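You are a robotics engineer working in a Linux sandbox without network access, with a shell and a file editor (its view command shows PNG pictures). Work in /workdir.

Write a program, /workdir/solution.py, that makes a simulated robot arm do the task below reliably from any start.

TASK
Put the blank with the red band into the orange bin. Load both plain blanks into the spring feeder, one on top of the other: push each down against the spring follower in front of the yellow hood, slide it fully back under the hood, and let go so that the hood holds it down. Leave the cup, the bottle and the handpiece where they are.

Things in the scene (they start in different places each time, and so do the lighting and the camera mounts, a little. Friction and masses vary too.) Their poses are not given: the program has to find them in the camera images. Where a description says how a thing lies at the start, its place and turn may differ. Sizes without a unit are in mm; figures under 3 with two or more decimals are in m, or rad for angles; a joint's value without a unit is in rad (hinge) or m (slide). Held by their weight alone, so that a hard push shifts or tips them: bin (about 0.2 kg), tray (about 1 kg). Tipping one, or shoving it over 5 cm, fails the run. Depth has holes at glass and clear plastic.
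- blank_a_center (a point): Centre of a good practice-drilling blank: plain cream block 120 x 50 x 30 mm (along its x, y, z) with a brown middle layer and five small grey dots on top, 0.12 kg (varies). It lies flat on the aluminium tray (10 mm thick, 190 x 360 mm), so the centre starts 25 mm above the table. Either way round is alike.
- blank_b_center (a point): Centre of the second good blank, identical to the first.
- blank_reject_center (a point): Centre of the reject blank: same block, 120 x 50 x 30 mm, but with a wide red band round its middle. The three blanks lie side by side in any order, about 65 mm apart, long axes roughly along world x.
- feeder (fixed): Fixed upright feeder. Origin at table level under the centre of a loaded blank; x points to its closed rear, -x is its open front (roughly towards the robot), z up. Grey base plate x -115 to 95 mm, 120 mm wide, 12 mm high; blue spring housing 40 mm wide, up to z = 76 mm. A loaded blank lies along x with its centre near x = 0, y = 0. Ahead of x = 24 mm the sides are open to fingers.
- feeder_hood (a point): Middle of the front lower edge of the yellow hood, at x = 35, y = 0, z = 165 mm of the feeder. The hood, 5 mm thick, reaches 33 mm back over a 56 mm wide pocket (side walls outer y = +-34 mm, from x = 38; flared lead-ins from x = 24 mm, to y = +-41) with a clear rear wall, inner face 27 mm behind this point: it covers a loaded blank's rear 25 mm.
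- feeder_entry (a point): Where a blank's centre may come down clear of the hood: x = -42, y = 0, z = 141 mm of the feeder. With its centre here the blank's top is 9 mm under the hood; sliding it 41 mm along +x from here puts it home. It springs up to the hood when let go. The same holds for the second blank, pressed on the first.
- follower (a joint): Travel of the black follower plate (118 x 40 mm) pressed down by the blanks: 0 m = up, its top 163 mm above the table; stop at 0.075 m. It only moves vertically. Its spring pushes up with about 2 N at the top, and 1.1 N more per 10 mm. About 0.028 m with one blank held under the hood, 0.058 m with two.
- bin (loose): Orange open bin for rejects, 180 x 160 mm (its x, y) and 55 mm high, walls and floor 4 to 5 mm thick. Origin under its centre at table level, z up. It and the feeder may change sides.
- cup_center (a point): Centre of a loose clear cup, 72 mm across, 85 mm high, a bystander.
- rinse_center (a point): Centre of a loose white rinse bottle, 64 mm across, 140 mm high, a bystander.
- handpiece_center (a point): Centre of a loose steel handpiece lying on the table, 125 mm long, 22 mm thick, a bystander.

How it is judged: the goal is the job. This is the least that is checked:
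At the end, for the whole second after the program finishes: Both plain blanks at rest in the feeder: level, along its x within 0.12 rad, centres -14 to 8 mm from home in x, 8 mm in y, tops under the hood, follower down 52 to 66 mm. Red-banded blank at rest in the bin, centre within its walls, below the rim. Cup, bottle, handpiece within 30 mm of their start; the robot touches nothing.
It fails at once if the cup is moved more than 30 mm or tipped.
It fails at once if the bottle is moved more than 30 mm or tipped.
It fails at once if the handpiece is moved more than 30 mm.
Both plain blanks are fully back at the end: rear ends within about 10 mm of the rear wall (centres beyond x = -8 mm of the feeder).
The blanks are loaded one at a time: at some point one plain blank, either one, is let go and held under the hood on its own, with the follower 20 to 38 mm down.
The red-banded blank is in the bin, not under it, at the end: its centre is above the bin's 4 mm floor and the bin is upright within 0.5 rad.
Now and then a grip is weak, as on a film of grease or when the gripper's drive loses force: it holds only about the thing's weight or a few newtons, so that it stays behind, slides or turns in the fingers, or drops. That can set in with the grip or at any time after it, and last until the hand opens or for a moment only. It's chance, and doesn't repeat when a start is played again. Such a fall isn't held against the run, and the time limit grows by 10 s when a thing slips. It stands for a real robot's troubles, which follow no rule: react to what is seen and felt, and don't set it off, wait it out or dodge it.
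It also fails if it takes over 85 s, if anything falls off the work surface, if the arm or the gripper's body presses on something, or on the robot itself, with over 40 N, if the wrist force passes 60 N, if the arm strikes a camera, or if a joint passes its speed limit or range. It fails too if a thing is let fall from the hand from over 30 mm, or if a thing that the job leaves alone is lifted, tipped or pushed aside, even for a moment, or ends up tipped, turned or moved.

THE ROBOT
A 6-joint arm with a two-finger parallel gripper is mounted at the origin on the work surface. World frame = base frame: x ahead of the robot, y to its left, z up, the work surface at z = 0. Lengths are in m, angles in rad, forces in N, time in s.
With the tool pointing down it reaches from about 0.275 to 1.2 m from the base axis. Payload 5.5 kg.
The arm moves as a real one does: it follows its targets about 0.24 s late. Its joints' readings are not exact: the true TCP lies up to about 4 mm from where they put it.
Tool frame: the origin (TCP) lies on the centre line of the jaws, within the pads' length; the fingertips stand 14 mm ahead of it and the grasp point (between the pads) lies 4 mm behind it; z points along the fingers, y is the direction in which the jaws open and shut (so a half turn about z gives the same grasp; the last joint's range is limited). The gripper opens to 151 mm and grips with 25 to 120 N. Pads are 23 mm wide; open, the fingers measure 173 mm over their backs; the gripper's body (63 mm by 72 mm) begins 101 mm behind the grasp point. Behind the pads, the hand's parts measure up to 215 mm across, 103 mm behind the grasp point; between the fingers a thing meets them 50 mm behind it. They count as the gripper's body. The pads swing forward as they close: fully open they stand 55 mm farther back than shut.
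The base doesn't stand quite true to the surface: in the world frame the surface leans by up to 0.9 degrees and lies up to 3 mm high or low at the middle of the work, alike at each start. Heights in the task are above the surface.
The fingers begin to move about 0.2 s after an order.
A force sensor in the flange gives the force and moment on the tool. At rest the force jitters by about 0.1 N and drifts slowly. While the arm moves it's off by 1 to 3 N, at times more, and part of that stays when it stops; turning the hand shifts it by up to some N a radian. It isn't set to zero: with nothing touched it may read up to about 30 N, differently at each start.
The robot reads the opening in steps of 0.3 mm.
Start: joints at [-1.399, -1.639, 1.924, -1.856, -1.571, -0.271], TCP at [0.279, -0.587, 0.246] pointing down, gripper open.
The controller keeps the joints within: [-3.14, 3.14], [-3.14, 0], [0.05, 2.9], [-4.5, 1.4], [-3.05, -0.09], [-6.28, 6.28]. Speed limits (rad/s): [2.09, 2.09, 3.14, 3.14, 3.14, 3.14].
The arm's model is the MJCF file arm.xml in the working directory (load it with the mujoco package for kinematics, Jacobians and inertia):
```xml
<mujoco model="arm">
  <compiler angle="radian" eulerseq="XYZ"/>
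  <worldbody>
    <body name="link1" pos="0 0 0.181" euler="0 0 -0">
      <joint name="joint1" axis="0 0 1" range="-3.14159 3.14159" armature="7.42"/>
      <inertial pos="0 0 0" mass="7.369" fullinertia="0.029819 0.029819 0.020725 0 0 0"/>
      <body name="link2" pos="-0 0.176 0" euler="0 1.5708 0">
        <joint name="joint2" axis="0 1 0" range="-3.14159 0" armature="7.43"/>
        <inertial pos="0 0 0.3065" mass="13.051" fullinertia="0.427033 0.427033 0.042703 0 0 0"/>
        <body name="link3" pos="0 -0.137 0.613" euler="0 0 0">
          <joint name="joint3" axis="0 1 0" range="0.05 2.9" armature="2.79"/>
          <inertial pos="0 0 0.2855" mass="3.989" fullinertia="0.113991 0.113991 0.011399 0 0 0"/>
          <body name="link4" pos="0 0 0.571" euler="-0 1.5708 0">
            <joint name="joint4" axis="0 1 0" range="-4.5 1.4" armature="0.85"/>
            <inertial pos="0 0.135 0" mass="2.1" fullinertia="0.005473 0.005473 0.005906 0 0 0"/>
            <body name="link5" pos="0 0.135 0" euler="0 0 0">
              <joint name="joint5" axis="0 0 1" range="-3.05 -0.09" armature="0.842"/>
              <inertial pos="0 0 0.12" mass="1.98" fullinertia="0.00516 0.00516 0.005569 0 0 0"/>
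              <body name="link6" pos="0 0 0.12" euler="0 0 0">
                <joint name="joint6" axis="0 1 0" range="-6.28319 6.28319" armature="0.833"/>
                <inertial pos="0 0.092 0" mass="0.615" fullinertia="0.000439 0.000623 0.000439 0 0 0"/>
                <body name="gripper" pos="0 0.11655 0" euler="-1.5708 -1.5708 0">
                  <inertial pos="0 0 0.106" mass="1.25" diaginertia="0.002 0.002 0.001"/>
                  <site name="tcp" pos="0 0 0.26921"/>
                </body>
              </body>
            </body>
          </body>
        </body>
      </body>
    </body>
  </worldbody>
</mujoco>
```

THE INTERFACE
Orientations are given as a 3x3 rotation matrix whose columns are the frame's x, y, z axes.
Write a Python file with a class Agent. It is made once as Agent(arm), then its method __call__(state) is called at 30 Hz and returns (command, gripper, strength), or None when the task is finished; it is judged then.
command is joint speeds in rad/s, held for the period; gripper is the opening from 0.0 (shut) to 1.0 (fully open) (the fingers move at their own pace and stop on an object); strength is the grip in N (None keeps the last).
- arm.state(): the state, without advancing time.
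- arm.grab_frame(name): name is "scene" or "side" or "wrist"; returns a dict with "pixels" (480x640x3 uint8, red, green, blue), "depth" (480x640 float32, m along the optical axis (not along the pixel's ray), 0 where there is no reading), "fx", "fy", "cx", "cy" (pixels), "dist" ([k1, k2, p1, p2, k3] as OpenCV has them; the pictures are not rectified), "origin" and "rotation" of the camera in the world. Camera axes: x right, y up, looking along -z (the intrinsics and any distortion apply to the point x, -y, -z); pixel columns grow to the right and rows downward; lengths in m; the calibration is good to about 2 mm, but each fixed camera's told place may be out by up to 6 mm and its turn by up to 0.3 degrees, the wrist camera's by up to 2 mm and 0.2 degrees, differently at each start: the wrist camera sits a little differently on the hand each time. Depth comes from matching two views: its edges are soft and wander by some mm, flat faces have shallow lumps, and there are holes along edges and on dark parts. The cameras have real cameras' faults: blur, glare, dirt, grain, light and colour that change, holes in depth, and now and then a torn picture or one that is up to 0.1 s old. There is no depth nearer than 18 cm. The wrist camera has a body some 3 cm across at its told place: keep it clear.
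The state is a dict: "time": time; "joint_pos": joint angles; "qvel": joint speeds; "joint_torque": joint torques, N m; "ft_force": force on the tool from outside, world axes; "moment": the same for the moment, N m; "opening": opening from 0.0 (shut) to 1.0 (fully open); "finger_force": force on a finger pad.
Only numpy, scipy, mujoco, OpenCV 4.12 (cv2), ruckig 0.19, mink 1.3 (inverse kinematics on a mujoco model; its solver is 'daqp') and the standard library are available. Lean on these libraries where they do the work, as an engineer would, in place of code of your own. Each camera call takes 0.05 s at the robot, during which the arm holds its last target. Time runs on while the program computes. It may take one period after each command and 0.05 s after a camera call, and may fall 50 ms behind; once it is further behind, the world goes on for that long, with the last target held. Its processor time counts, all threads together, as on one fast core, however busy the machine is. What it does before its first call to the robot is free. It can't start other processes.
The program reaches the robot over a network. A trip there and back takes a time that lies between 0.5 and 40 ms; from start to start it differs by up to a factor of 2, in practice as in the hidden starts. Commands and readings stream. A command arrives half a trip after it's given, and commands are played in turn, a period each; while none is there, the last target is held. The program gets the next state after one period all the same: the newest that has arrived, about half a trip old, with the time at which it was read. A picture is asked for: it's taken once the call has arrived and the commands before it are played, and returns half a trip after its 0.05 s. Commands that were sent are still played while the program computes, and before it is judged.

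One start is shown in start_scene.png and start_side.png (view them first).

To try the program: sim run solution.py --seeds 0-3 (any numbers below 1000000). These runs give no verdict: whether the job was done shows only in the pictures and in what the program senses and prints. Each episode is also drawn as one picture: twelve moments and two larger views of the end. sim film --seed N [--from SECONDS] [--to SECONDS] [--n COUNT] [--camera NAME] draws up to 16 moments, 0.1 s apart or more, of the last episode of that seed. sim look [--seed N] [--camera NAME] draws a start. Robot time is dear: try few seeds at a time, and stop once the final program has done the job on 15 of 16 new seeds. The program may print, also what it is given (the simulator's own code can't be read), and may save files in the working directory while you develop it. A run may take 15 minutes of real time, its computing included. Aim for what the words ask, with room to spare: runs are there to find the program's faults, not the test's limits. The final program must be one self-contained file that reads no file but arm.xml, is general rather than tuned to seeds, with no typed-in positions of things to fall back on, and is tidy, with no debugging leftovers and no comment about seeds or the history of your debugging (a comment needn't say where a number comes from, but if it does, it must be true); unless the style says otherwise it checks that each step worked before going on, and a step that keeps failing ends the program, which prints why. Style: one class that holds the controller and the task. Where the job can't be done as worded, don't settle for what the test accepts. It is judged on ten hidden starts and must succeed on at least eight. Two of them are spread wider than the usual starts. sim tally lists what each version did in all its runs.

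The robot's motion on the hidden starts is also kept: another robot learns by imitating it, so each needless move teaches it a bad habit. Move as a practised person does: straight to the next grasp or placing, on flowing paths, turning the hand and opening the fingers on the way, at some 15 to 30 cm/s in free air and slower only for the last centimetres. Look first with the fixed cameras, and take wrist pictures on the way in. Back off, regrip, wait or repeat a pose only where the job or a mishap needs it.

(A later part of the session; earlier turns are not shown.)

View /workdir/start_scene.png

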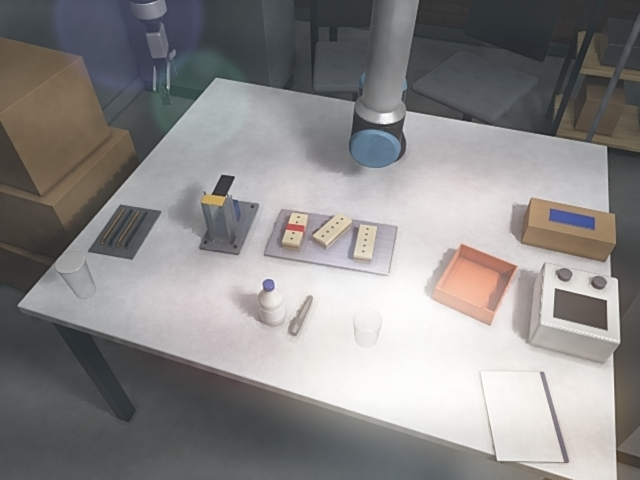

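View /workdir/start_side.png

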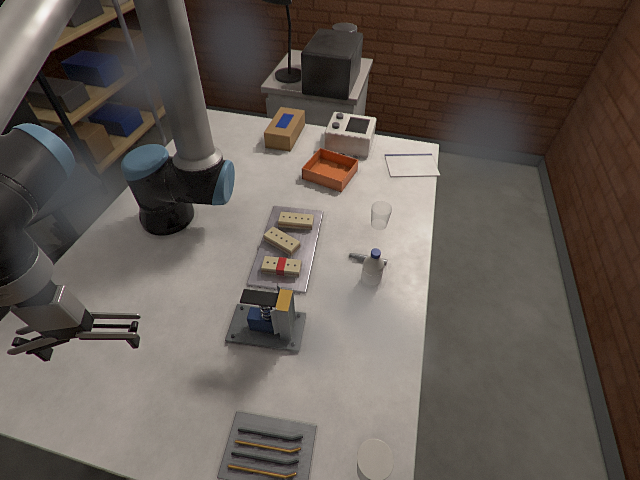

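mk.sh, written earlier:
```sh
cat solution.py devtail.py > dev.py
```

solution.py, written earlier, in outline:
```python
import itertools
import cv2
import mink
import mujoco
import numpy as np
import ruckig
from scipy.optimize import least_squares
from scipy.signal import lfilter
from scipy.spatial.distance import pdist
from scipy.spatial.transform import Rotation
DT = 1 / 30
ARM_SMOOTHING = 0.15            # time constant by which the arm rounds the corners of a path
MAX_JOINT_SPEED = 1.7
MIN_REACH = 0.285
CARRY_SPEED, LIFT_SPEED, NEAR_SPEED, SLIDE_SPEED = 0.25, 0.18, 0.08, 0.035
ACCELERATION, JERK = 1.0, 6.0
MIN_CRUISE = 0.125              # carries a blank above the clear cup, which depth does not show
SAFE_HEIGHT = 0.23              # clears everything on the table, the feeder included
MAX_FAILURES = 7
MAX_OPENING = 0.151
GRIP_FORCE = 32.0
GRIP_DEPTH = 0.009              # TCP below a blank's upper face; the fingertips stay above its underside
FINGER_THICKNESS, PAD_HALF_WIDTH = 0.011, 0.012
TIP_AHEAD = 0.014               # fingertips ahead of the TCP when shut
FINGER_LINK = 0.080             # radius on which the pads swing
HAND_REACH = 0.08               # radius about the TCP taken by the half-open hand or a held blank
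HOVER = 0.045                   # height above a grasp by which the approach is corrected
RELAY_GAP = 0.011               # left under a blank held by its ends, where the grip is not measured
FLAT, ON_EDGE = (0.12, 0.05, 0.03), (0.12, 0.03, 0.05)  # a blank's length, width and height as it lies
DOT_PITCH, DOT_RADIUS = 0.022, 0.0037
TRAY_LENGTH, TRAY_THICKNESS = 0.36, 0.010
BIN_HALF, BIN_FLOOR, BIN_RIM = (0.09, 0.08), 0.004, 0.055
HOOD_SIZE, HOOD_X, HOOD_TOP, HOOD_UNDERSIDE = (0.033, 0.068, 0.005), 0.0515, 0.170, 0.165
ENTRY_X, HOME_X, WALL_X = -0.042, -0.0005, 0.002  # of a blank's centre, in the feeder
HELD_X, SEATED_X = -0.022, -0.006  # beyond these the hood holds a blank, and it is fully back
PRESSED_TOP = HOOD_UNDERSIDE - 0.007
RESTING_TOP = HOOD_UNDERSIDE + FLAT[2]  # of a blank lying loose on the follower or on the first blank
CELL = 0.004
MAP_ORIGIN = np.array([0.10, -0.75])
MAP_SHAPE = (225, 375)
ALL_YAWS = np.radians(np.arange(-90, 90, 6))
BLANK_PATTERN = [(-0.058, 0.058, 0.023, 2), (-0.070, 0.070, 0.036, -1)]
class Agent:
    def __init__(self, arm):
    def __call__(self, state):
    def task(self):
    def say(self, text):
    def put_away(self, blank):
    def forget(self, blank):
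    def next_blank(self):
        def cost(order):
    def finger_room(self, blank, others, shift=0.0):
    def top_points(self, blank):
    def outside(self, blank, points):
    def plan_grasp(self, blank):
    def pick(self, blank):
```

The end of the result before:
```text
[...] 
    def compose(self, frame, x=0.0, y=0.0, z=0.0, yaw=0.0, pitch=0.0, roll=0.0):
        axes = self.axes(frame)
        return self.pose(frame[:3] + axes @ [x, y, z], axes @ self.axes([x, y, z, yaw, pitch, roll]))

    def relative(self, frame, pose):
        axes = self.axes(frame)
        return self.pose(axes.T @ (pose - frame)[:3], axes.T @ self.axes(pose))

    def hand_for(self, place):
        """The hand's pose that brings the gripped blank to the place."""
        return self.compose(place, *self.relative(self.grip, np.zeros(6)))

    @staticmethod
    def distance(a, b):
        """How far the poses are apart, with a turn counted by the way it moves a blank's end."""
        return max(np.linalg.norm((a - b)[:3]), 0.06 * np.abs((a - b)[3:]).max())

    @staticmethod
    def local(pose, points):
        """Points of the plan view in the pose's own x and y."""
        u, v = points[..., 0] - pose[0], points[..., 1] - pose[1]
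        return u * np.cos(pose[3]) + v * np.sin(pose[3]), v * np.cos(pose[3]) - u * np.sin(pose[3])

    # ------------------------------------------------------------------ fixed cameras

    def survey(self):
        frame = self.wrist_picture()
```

```bash
cd /workdir && cat mk.sh; cat util.py; sed -n 328,555p solution.py; sed -n 733,900p solution.py
```

```bash
cd /workdir && python -c "
import solution as s, numpy as np
a=s.Agent(None)
a.measured.update(np.array([-1.399, -1.639, 1.924, -1.856, -1.571, -0.271]))
t=a.measured.get_transform_frame_to_world('tcp','site').as_matrix()
print(a.pose(t[:3,3],t[:3,:3]*[1,-1,-1]))"; ls data | tail -5
```

```text
cat solution.py devtail.py > dev.py
import numpy as np, cv2, pickle
np.set_printoptions(precision=4,suppress=True,linewidth=150)
def load(i): return pickle.load(open(f'/workdir/data/s{i}.pkl','rb'))
def cloud(f):
    K=np.array([[f['fx'],0,f['cx']],[0,f['fy'],f['cy']],[0,0,1]])
    u,v=np.meshgrid(np.arange(640.),np.arange(480.))
    n=cv2.undistortPoints(np.stack([u,v],-1).reshape(-1,1,2),K,np.array(f['dist'])).reshape(480,640,2)
    r=np.dstack([n[...,0],-n[...,1],-np.ones((480,640))])@np.array(f['rotation']).T
    return r*f['depth'][...,None]+f['origin']
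def hmap(f,lo=-.01,hi=.07):
    P=cloud(f); z=np.clip((P[...,2]-lo)/(hi-lo),0,1)
    im=cv2.applyColorMap((z*255).astype('u1'),cv2.COLORMAP_TURBO); im[f['depth']==0]=0
    return im
def bgr(f): return np.ascontiguousarray(f['pixels'][...,::-1])
def plane(f):
    P=cloud(f)[::4,::4].reshape(-1,3); ok=f['depth'][::4,::4].ravel()>0
    P=P[ok&(P[:,0]>.2)&(P[:,0]<.95)&(abs(P[:,1])<.55)&(abs(P[:,2])<.03)]
    A=np.c_[P[:,0]-.6,P[:,1],np.ones(len(P))];k=np.ones(len(P),bool)
    for t in (.012,.008,.006,.006):
        c=np.linalg.lstsq(A[k],P[k,2],rcond=None)[0];k=abs(A@c-P[:,2])<t
    return c,np.std((A@c-P[:,2])[k])
def proj(f,P):
    c=(P-f['origin'])@f['rotation']; x=c[...,0]/-c[...,2]; y=c[...,1]/c[...,2]
    k1,k2,p1,p2,k3=f['dist'];r=x*x+y*y;g=1+r*(k1+r*(k2+r*k3))
    return np.stack([f['fx']*(x*g+2*p1*x*y+p2*(r+2*x*x))+f['cx'],f['fy']*(y*g+p1*(r+2*y*y)+2*p2*x*y)+f['cy']],-1).astype('f4')
def seq(fn):
    out=[];f=open(fn,'rb')
    while True:
        try: out.append(pickle.load(f))
        except Exception: return out
U=np.array([1e3,1e3,1e3,57.3,57.3,57.3])
def fits(d):
    for n,t,o,R,g,size,lv,r,F in seq(f'data/{d}/fits.pkl'):
        print(n,f'{t:.2f}','hood' if lv else 'grip' if np.linalg.norm(o)<.3 else 'blank',size[1],(g*U).round(1),None if r is None else (r*U).round(1))
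def trace(d,t0=0,t1=99,k=3):
    L=seq(f'data/{d}/log.pkl');f0=L[0][0]['ft_force']
    for st,h,p,o,held in L[::k]:
        if t0<=st['time']<=t1: print(f"{st['time']:.2f}",(h*U).round(1),((p-h)*U)[:3].round(1),(st['ft_force']-f0).round(1),round(st['opening']*151,1),round(st['finger_force'],1),held)
def plot(d,fn='m.png'):
    L=seq(f'data/{d}/log.pkl');t=np.array([l[0]['time'] for l in L]);H=np.array([l[1] for l in L]);F=np.array([l[0]['ft_force'] for l in L]);F-=F[0]
    v=np.linalg.norm(np.diff(H[:,:3],axis=0),axis=1)/np.maximum(np.diff(t),1e-3)
    im=np.full((900,1800,3),255,'u1');X=lambda t:t/L[-1][0]['time']*1780+10
    for s in range(int(t[-1])+1): cv2.line(im,(int(X(s)),0),(int(X(s)),900),(225,)*3);cv2.putText(im,str(s),(int(X(s)),895),0,.4,(0,0,0))
    def c(t,y,col): cv2.polylines(im,[np.c_[X(t),y].astype('i4')],False,col,1,cv2.LINE_AA)
    for y in (300,600,200,100,780): cv2.line(im,(0,y),(1800,y),(200,)*3)
    c(t[1:],300-v*1000*.8,(0,0,0));c(t,600-H[:,2]*1000,(255,0,0));c(t,600-np.array([l[0]['opening'] for l in L])*151,(0,150,0))
    for k,col in enumerate([(0,0,255),(0,160,0),(255,0,0)]): c(t,780-F[:,k]*6,col)
    cv2.imwrite(fn,im)
def sheet(d,ns,fn='m.png',cols=4,sc=.75,depth=False):
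    ims=[]
    for n in ns:
        name,t,f=pickle.load(open(f'data/{d}/f{n:03d}.pkl','rb'));im=bgr(f);cv2.putText(im,f'{n} {t:.2f}',(5,30),0,1,(0,255,0),2);ims.append(im)
        if depth: ims.append(hmap(f,*depth))
    ims+=[ims[0]*0]*(-len(ims)%cols)
    cv2.imwrite(fn,cv2.resize(np.vstack([np.hstack(ims[i:i+cols]) for i in range(0,len(ims),cols)]),None,fx=sc,fy=sc,interpolation=cv2.INTER_AREA))

    def recover(self, blank):
        """Gets the blank safely out of the hand and looks for it, for a fresh grasp."""
        self.halt()
        self.mishap_at = self.hand[:2]
        dropped = self.held is None and self.grip is not None
        x, y, z = self.relative(self.feeder, self.hand)[:3]
        at_feeder = self.grip is not None and abs(x + 0.02) < 0.05 and abs(y) < 0.03 and not blank["red"]
        if at_feeder:
            under_hood = x + self.grip[0] > HELD_X and z < HOOD_TOP
            x = x + self.grip[0] if under_hood else min(x + self.grip[0], ENTRY_X + 0.01)
            blank["pose"] = self.compose(self.feeder, x=x, z=HOOD_UNDERSIDE if under_hood else RESTING_TOP)
        elif self.grip is not None and blank["red"] \
                and np.linalg.norm((self.hand - self.bin)[:2]) < np.linalg.norm((self.hand - blank["pose"])[:2]):
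            blank["pose"] = self.place_in_bin(blank)
        below = np.linalg.norm((blank["pose"] - self.hand)[:2]) < 0.03 and self.hand[2] < blank["pose"][2] + 0.06
        if self.held is not None and not self.is_under_hood(blank["pose"]):
            try:
                yield from self.set_down(blank["pose"], at_feeder)
            except RuntimeError as trouble:
                self.say(trouble)
                self.halt()
        yield from self.open_fingers(self.opening or self.approach_opening)
        rises = [0, HOVER, 0.13] if not dropped else [0] if below else []
        if not (yield from self.look_below(blank, rises)):
            self.forget(blank)
        elif self.is_finished(blank):
            self.withdraw()

    def look_below(self, blank, rises):
        """Looks for the blank where it should be, from higher up each time that fails."""
        for rise in rises:
            if rise > 0:
                x, y, z, yaw = self.goal()[:4]
                self.stroke([x, y, max(z, blank["pose"][2] + rise), yaw, 0, 0], LIFT_SPEED)
            yield from self.settle(0.01)
            try:
                blank["pose"] = yield from self.locate("blank", blank["pose"], blank["size"], tries=3)
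            except RuntimeError:
                continue
            return self.lies_flat(blank)
        return False

    @staticmethod
    def lies_flat(blank):
        return (blank["size"] == FLAT or blank["red"]) and np.abs(blank["pose"][4:]).max() < 0.15

    def is_finished(self, blank):
        """Counts a blank as put away if a mishap has left it where it belongs."""
        if not (self.is_in_bin(blank) if blank["red"] else self.is_home(blank)):
            return False
        self.binned |= blank["red"]
        self.loaded += not blank["red"]
        self.forget(blank)
        return True

    def search(self):
        """Finds a fallen blank, first roughly and then from above, and returns the one to take next."""
        x, y, z, yaw = self.goal()[:4]
        self.stroke([x, y, max(z, self.table_height(self.hand[:2]) + SAFE_HEIGHT), yaw, 0, 0], LIFT_SPEED)
        reason = "the fixed cameras do not show where it has fallen"
        for attempt in range(3):
            yield from self.settle(0.005)
            maps = self.height_map([self.arm.grab_frame(name) for name in ("scene", "side")])
            self.follow_bin(maps)
            spot = self.find_change(maps, 0.3 + 0.1 * attempt)
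            if spot is None:
                continue
            view = np.array([*spot[:2], max(self.goal()[2], spot[2] + 0.06), np.clip(self.feeder[3], -0.5, 0.5), 0, 0])
            aside = np.sign(self.local(self.feeder, spot)[1]) * 0.02 * (1 + attempt)
            self.stroke(self.compose(view, x=-0.04, y=aside), CARRY_SPEED)
            yield from self.settle(0.002)
            seen, points = self.find_faces(spot)
            self.merge(seen)
            if any([self.is_finished(blank) for blank in seen if blank["red"]]):
                return None
            reason = "it cannot be gripped where it lies" if seen else "the wrist camera does not make it out"
            for blank in sorted(seen, key=lambda b: np.linalg.norm((b["pose"] - spot)[:2]) - 3 * b["pose"][2]):
                plan = self.plan_rescue(blank, points)
                if plan is not None:
                    blank["rescue"] = plan
                    self.blanks = [other for other in self.blanks if other is blank or self.lies_flat(other)]
                    return blank
            self.blanks = [other for other in self.blanks if self.lies_flat(other)]
        raise RuntimeError(f"a blank has fallen and {reason}")

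    def merge(self, seen):
        """Takes the blanks just seen, and of the others those that are least likely to be the same ones."""
        blanks = []
        for red, count in ((True, int(not self.binned)), (False, 2 - self.loaded)):
            new = [blank for blank in seen if blank["red"] == red]
            old = sorted((blank for blank in self.blanks if blank["red"] == red), reverse=True,
                         key=lambda b: min([np.linalg.norm((b["pose"] - n["pose"])[:3]) for n in new], default=1.0))
            blanks += (new + old)[:count]
        self.blanks = blanks
        seen[:] = [blank for blank in seen if any(blank is kept for kept in blanks)]

    def plan_rescue(self, blank, seen_points):
        """A free grasp on a fallen blank and, unless that grasp will do for the job, a way to lay it on the tray."""
        size = blank["size"]
        centre = self.compose(blank["pose"], z=-size[2] / 2)
        points = np.vstack([seen_points, self.known_points(blank)])
        outside = self.outside(blank, points)
        # A plain blank on its edge is taken by its ends at a slant, and laid down at the opposite slant.
        must_turn = size == ON_EDGE and not blank["red"]
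        shifts = () if must_turn else (0.0, 0.005, -0.012, 0.03, -0.03, 0.045, -0.045)
        tilts = (-np.pi / 4, np.pi / 4) if must_turn else (0.0, -0.3, 0.3, -0.6, 0.6)
        options = [(size[1], yaw, 0.0, shift) for shift in shifts for yaw in (0, np.pi)]
        options += [(size[0], yaw, tilt, 0.0) for tilt in tilts for yaw in (np.pi / 2, -np.pi / 2)]
        for (width, yaw, tilt, shift), margin in itertools.product(options, (0.009, 0.005)):
            by_sides = width == size[1]
            tips = size[2] / 2 - 0.02 if abs(tilt) < 0.4 else 0.002
            aim = self.compose(centre, yaw=yaw, pitch=tilt)
            grasp = self.compose(aim, x=shift, z=tips + TIP_AHEAD - self.setback(width))
            if abs(grasp[3]) > (1.65 if by_sides else 2.1):
                continue
            route = self.free_route(grasp, width, margin, points[outside > 0.004])
            if route is None:
                continue
            plan = {"route": route, "width": width, "opening": width + 2 * margin}
            if by_sides and abs(shift) < 0.015:
                return {**plan, "grip": self.relative(grasp, self.compose(blank["pose"], yaw=yaw))}
            upright, final = centre, size
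            if must_turn:
                turned = [self.compose(centre, roll=roll) for roll in (np.pi / 2, -np.pi / 2)]
                upright, final = max(turned, key=lambda pose: self.axes(pose)[:, 2] @ self.axes(grasp)[:, 2]), FLAT
            grip = self.relative(grasp, self.compose(upright, z=final[2] / 2))
            onward = self.route_to_tray(grip, final, width, points[outside > 0.012])
            if onward is not None:
                return {**plan, "grip": grip, "onward": onward, "size": final}
        return None

    def route_to_tray(self, grip, size, width, points):
        """A free route that lays the gripped blank on one of the tray's vacated spots."""
        for spot in sorted(self.spots, key=lambda pose: -np.linalg.norm((pose - self.feeder)[:2])):
            x, y = self.local(spot, points)
            if np.sum((np.abs(x) < 0.07) & (np.abs(y) < 0.045) & (points[:, 2] > spot[2] - 0.02)) > 25:
                continue
            places = [self.compose(spot, z=size[2] - FLAT[2] + RELAY_GAP, yaw=yaw) for yaw in (0, np.pi)]
            hands = [self.compose(place, *self.relative(grip, np.zeros(6))) for place in places]
            for hand in sorted(hands, key=lambda pose: abs(pose[3])):
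                route = self.free_route(hand, width, 0.01, points) if abs(hand[3]) < 2.3 else None
                if route is not None:
                    return route
        return None

    @staticmethod
    def setback(opening):
        """How far the pads stand behind their place when shut."""
        return FINGER_LINK - np.sqrt(FINGER_LINK ** 2 - (opening / 2) ** 2)

    def free_route(self, grasp, width, margin, points):
        """Poses down from the safe height and along the fingers to the grasp, or None if points are in the way."""
        if np.linalg.norm(self.compose(grasp, z=0.39)[:2]) < MIN_REACH:
            return None
        half, tips = width / 2 + margin, self.setback(width) - TIP_AHEAD
        points = points[np.linalg.norm(points[:, :2] - grasp[:2], axis=1) < 0.3] @ self.axes(grasp)

        def is_free(pose):
            x, y, z = (points - pose[:3] @ self.axes(grasp)).T
            camera = np.linalg.norm(np.c_[x, y, z] - self.mount["origin"], axis=1) < 0.035
            x, y = np.abs(x), np.abs(y)
            beside = (y > width / 2 + 0.004) & (y < half + FINGER_THICKNESS + 0.001)
            fingers = (x < PAD_HALF_WIDTH + 0.002) & beside & (z > tips - 0.002)
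            links = (x < 0.024) & (y < half + 0.039) & (z > tips + 0.04)
            body = (x < 0.04) & (y < 0.055) & (z > 0.1) | (np.hypot(x, y) < 0.06) & (z > 0.18)
            return np.sum(fingers | links | body | camera) < 6

        for standoff in (HOVER, 0.12, 0.2):
            above = self.compose(grasp, z=standoff)
            top = np.array([*above[:2], max(above[2], self.table_height(above[:2]) + SAFE_HEIGHT), *above[3:]])
            if not all(map(is_free, np.linspace(grasp, above, 5))):
                return None
            if all(map(is_free, np.linspace(above, top, 6)[1:])):
                return [top, above, grasp]
        return None

    def known_points(self, besides):
        """Points on and in the feeder, the other fixtures and the other blanks, seen from the wrist or not."""
        boxes = [(-0.06, 0.024, 0.02, 0, HOOD_UNDERSIDE - 0.002), (0.024, 0.068, 0.041, 0, HOOD_TOP)]
        if self.loaded:
            boxes.append((-0.06, 0.024, FLAT[1] / 2, HOOD_UNDERSIDE - FLAT[2], HOOD_UNDERSIDE - 0.002))
        feeder = np.vstack([np.mgrid[x0:x1:16j, -y:y:12j, z0:z1:24j].reshape(3, -1).T for x0, x1, y, z0, z1 in boxes])
        others = self.fixtures & ~self.cells_in(self.feeder, -0.12, 0.1, 0.06)
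        xy = self.cells[others]
        return np.vstack([self.feeder[:3] + feeder @ self.axes(self.feeder).T]
                         + [np.c_[xy, self.table_height(xy) + share * self.bare[others]] for share in (0.6, 1)]
                         + [self.top_points(blank) for blank in self.blanks if blank is not besides])

    def follow(self, route, speeds):
        start = self.end_time()
        for pose, speed in zip(route, speeds):
            start = self.stroke(pose, speed, start - 0.15)

    def rescue(self, blank, route, width, opening, grip, onward=None, size=None):
        """Takes up a fallen blank; with an onward route, lays it on the tray for an ordinary pick."""
        self.opening = opening
        self.follow(route[:2], (CARRY_SPEED, LIFT_SPEED))
        yield from self.wait(lambda: self.clock > self.end_time() - 0.15)
        self.stroke(route[2], 0.7 * NEAR_SPEED)
        yield from self.close_on(blank, route[2], width)
        self.grip, blank["pose"] = grip, self.compose(route[2], *grip)
        if onward is None and np.linalg.norm((route[0] - route[2])[:2]) < 0.005:
            return
        self.follow(route[1::-1], (NEAR_SPEED, LIFT_SPEED))
        if onward is None:
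            yield from self.wait(lambda: self.clock > self.end_time() - 0.15)
            return
        self.follow(onward, (CARRY_SPEED, LIFT_SPEED, 0.7 * NEAR_SPEED))
        blank.update(pose=self.compose(onward[2], *grip), size=size, seen=False)
        yield from self.settle(0.002)
        yield from self.open_fingers(width + 0.02)
        self.follow([onward[1], onward[1] + [0, 0, 0.05, 0, 0, 0]], (LIFT_SPEED, LIFT_SPEED))
        yield from self.wait(lambda: self.clock > self.end_time() - 0.15)

    def set_down(self, place, on_feeder):
        """Brings a badly held blank to rest at the place; on the feeder that lets the spring come up."""
        yield from self.settle(0.01)
        grip = self.measure_grip()
        self.grip = self.grip if grip is None else grip
        hand = self.hand_for(place)
        if on_feeder and self.hand[2] < hand[2]:
            self.stroke([*hand[:2], *self.goal()[2:]], SLIDE_SPEED)
            self.stroke(hand, NEAR_SPEED, self.end_time())
        else:
            if not self.is_near(hand, 0.01, 0.05):
                self.travel(self.hand_for(self.compose(place, z=0.05 if grip is None else 0.02)))
                yield from self.settle(0.01)

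    def survey(self):
        frame = self.wrist_picture()
        axes = self.axes(self.hand)
        self.mount = {"origin": axes.T @ (frame["origin"] - self.hand[:3]), "rotation": axes.T @ frame["rotation"]}
        frames = []
        for _ in range(4):
            frames = frames[-2:] + [self.arm.grab_frame(name) for name in ("scene", "side")]
            maps = self.height_map(frames)
            self.table = maps["table"]
            self.feeder, self.bin, self.blanks = self.find_feeder(maps), self.find_bin(maps), self.find_blanks(maps)
            if self.feeder is not None and self.bin is not None \
                    and sorted(blank["red"] for blank in self.blanks) == [False, False, True]:
                self.spots = [blank["pose"].copy() for blank in self.blanks]
                self.map_fixtures(maps)
                return
            yield
        raise RuntimeError("the fixed cameras do not show the feeder, the bin, two plain blanks and a red-banded one")

    def table_height(self, xy):
        return xy @ self.table[:2] + self.table[2]

    def height_map(self, frames):
        """Plan views of height above the table and of colour, each camera levelled on the table."""
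        sums, planes = np.zeros((np.prod(MAP_SHAPE), 7)), []
        for frame in frames:
            points, rgb = self.cloud(frame)
            cell = np.round((points[:, :2] - MAP_ORIGIN) / CELL).astype(int)
            keep = np.all((cell >= 0) & (cell < MAP_SHAPE), axis=1) & (np.abs(points[:, 2] - 0.09) < 0.13)
            points, rgb, cell = points[keep], rgb[keep] + 1.0, cell[keep]
            basis = np.c_[points[:, :2], np.ones(len(points))]
            sample, z = basis[::15], points[::15, 2]
            plane = np.array([0, 0, np.median(z)])
            for tolerance in (0.015, 0.008, 0.006, 0.006):
                on_table = np.abs(sample @ plane - z) < tolerance
                plane = np.linalg.lstsq(sample[on_table], z[on_table], rcond=None)[0]
            planes.append(plane)
            h = points[:, 2] - basis @ plane
            r, g, b = (rgb / np.median(rgb[::15][on_table], axis=0)).T
            top = np.abs(h - HOOD_UNDERSIDE) < 0.018
            layers = None, h, (r - g) / (r + g), (g - b) / (g + b), top, top & (g > 1.3 * b) & (r > g), h > 0.183
            index = np.ravel_multi_index(cell.T, MAP_SHAPE)
            for k, layer in enumerate(layers):
                sums[:, k] += np.bincount(index, layer, len(sums))
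        sums = sums.reshape(*MAP_SHAPE, -1).astype(np.float32)
        sums = cv2.GaussianBlur(sums, (0, 0), 0.7) + 0.05 * cv2.GaussianBlur(sums, (0, 0), 2.5)
        means = np.moveaxis(sums[..., 1:] / np.maximum(sums[..., :1], 1e-4), 2, 0).copy()
        return dict(zip(("height", "red", "yellow", "top", "hood", "over_top"), means), table=np.mean(planes, axis=0))

    def cells_in(self, pose, x0, x1, half_width):
        x, y = self.local(pose, self.cells)
        return (x > x0) & (x < x1) & (np.abs(y) < half_width)

    def map_fixtures(self, maps):
        """Marks what stands on the table besides the blanks, and the height that the hand must clear."""
        heights = cv2.medianBlur(maps["height"], 5)
        heights[self.cells_in(self.feeder, -0.06, 0.024, 0.022)] = HOOD_TOP
        heights[self.cells_in(self.feeder, 0.023, 0.068, 0.041)] = HOOD_TOP
        walls = self.cells_in(self.bin, -BIN_HALF[0], BIN_HALF[0], BIN_HALF[1]) \
            & ~self.cells_in(self.bin, 0.008 - BIN_HALF[0], BIN_HALF[0] - 0.008, BIN_HALF[1] - 0.008)
        heights[walls] = BIN_RIM
        self.fixtures = heights > 0.05
        self.bare = heights.copy()
        for spot in self.spots:
            self.bare[self.cells_in(spot, -0.072, 0.072, 0.038)] = TRAY_THICKNESS
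        size = 2 * round(HAND_REACH / CELL) + 1
        self.skyline = cv2.dilate(heights, cv2.getStructuringElement(cv2.MORPH_ELLIPSE, (size, size)))

    @staticmethod
    def match(terms, yaws, reach, near=None):
        """Scores, for each yaw and cell, a pattern of weighted boxes (x0, x1, half width, weight) per layer."""
        n = int(reach / CELL)
        u, v = (np.mgrid[-n:n + 1, -n:n + 1] * CELL).astype(np.float32)
        low, high = (np.zeros(2, int), MAP_SHAPE) if near is None else (np.maximum(near - n - 16, 0), near + n + 17)
        window = np.s_[low[0]:high[0], low[1]:high[1]]
        scores = np.zeros((len(yaws), *MAP_SHAPE), np.float32)
        for score, yaw in zip(scores, yaws):
            c, s = float(np.cos(yaw)), float(np.sin(yaw))
            x, y = u * c + v * s, np.abs(v * c - u * s)
            for layer, boxes in terms:
                kernel = sum(weight * np.clip(np.minimum(np.minimum(x - x0, x1 - x), half - y) / CELL + 0.5, 0, 1)
                             for x0, x1, half, weight in boxes)
                score[window] += cv2.filter2D(layer[window], -1, kernel / kernel[kernel > 0].sum())
        return scores

    def best_match(self, scores, yaws):
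        k, i, j = np.unravel_index(scores.argmax(), scores.shape)
        return np.array([*self.cells[i, j], self.table_height(self.cells[i, j]), yaws[k], 0, 0]), scores[k, i, j]

    @staticmethod
    def densest(layer, size):
        return np.array(np.unravel_index(cv2.blur(layer, (size, size)).argmax(), MAP_SHAPE))

    def find_feeder(self, maps):
        hood = (0.035, 0.068, 0.034)
        terms = [(maps["hood"], [(*hood, 1)]),
                 (maps["top"], [(-0.059, 0.035, 0.020, 2), (*hood, 2), (-0.075, 0.085, 0.05, -1)]),
                 (np.clip(maps["height"] / 0.012, 0, 1), [(-0.115, 0.095, 0.06, 2), (-0.13, 0.11, 0.075, -1)])]
        yaws = np.radians(np.arange(-75, 76, 3))
        near = self.densest(maps["hood"] + 0.3 * maps["top"] * (self.cells[..., 0] > 0.25), 11)
        pose, score = self.best_match(self.match(terms, yaws, 0.15, near), yaws)
        return pose if score > 1.0 else None

    def find_bin(self, maps):
        orange = ((maps["red"] > 0.14) & (maps["yellow"] > 0.03) & (maps["height"] < 0.062)).astype(np.float32)
        x, y = BIN_HALF
        rim = [(-x - 0.004, x + 0.004, y + 0.004, 1), (0.01 - x, x - 0.01, y - 0.01, -1)]
        terms = [(orange, [(-x, x, y, 2), (-x - 0.012, x + 0.012, y + 0.012, -1)]),
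                 (np.clip(maps["height"] / 0.05, 0, 1), rim)]
        yaws = np.radians(np.arange(-90, 90, 4))
        pose, score = self.best_match(self.match(terms, yaws, 0.14, self.densest(orange, 41)), yaws)
        return pose if score > 0.8 else None

    def follow_bin(self, maps):
        """A falling blank may have nudged the bin."""
        pose = self.find_bin(maps)
        if pose is not None and self.offset is not None:
            pose[:2] += self.offset[:2]
            if 0.008 < np.linalg.norm((pose - self.bin)[:2]) < 0.06:
                self.bin = pose

    def find_blanks(self, maps):
        """The clearest three blank-sized plateaus that are as high and as close together as blanks on the tray."""
        heights, top = maps["height"], TRAY_THICKNESS + FLAT[2]
        scores = self.match([(np.clip(heights, 0, top + 0.005), BLANK_PATTERN)], ALL_YAWS, 0.08)
        scores[:, cv2.blur((heights > top + 0.02).astype(np.float32), (15, 15)) > 0.1] = 0
        blanks = []
        for _ in range(15):
            pose, score = self.best_match(scores, ALL_YAWS)
            if score < 0.011:
                break
            scores[:, self.cells_in(pose, -0.07, 0.07, 0.04)] = 0
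            core, band = self.cells_in(pose, -0.046, 0.046, 0.013), self.cells_in(pose, -0.012, 0.012, 0.015)
            redness = np.median(maps["red"][core & ~band])
            if np.all(np.abs(np.percentile(heights[core], [15, 85]) - top) < 0.009) and redness < 0.13:
                blanks.append({"pose": self.compose(pose, z=top), "size": FLAT, "seen": False,
                               "red": bool(maps["red"][band].mean() - redness > 0.08)})
            for trio in itertools.combinations(blanks, 3):
                if pdist([blank["pose"][:2] for blank in trio]).max() < TRAY_LENGTH:
                    return list(trio)
        return []

    def find_change(self, maps, radius):
        """Where, near the last mishap, most has come to stand above the bare table and the known blanks."""
        expected = cv2.dilate(self.bare, np.ones((5, 5), np.uint8))
        for blank in self.blanks:
            top = blank["pose"][2] - self.table_height(blank["pose"][:2])
            expected[self.cells_in(blank["pose"], -0.07, 0.07, 0.035)] = top
        if self.binned:
            expected[self.cells_in(self.bin, -BIN_HALF[0], BIN_HALF[0], BIN_HALF[1])] = BIN_RIM
        on_feeder = (maps["over_top"] > 0.3) & self.cells_in(self.feeder, -0.12, 0.12, 0.08)
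        change = (maps["height"] > expected + 0.013) & (maps["height"] < 0.11) | on_feeder
        change &= np.linalg.norm(self.cells, axis=2) > MIN_REACH
        change &= np.linalg.norm(self.cells - self.mishap_at, axis=2) < radius
        change = cv2.morphologyEx(change.astype(np.uint8), cv2.MORPH_OPEN, np.ones((3, 3), np.uint8)).astype(np.float32)
        blob = (change > 0) & (np.linalg.norm(self.cells - self.cells[tuple(self.densest(change, 15))], axis=2) < 0.08)
        if blob.sum() < 25:
            return None
        xy = self.cells[blob].mean(axis=0)
        height = RESTING_TOP if on_feeder[blob].mean() > 0.5 else maps["height"][blob].mean()
        return np.array([*xy, self.table_height(xy) + height, 0, 0, 0])

    # ------------------------------------------------------------------ wrist camera

    def wrist_picture(self):
        self.picture = self.arm.grab_frame("wrist")
        return self.picture
```

```text
[ 2.78422329e-01 -5.87316749e-01  2.46295605e-01 -1.12799633e+00
 -1.34638363e-04 -2.52469298e-04]
v813486977435.pkl
v814544867735.pkl
v814944749470.pkl
v819639359356.pkl
v819815284858.pkl
```

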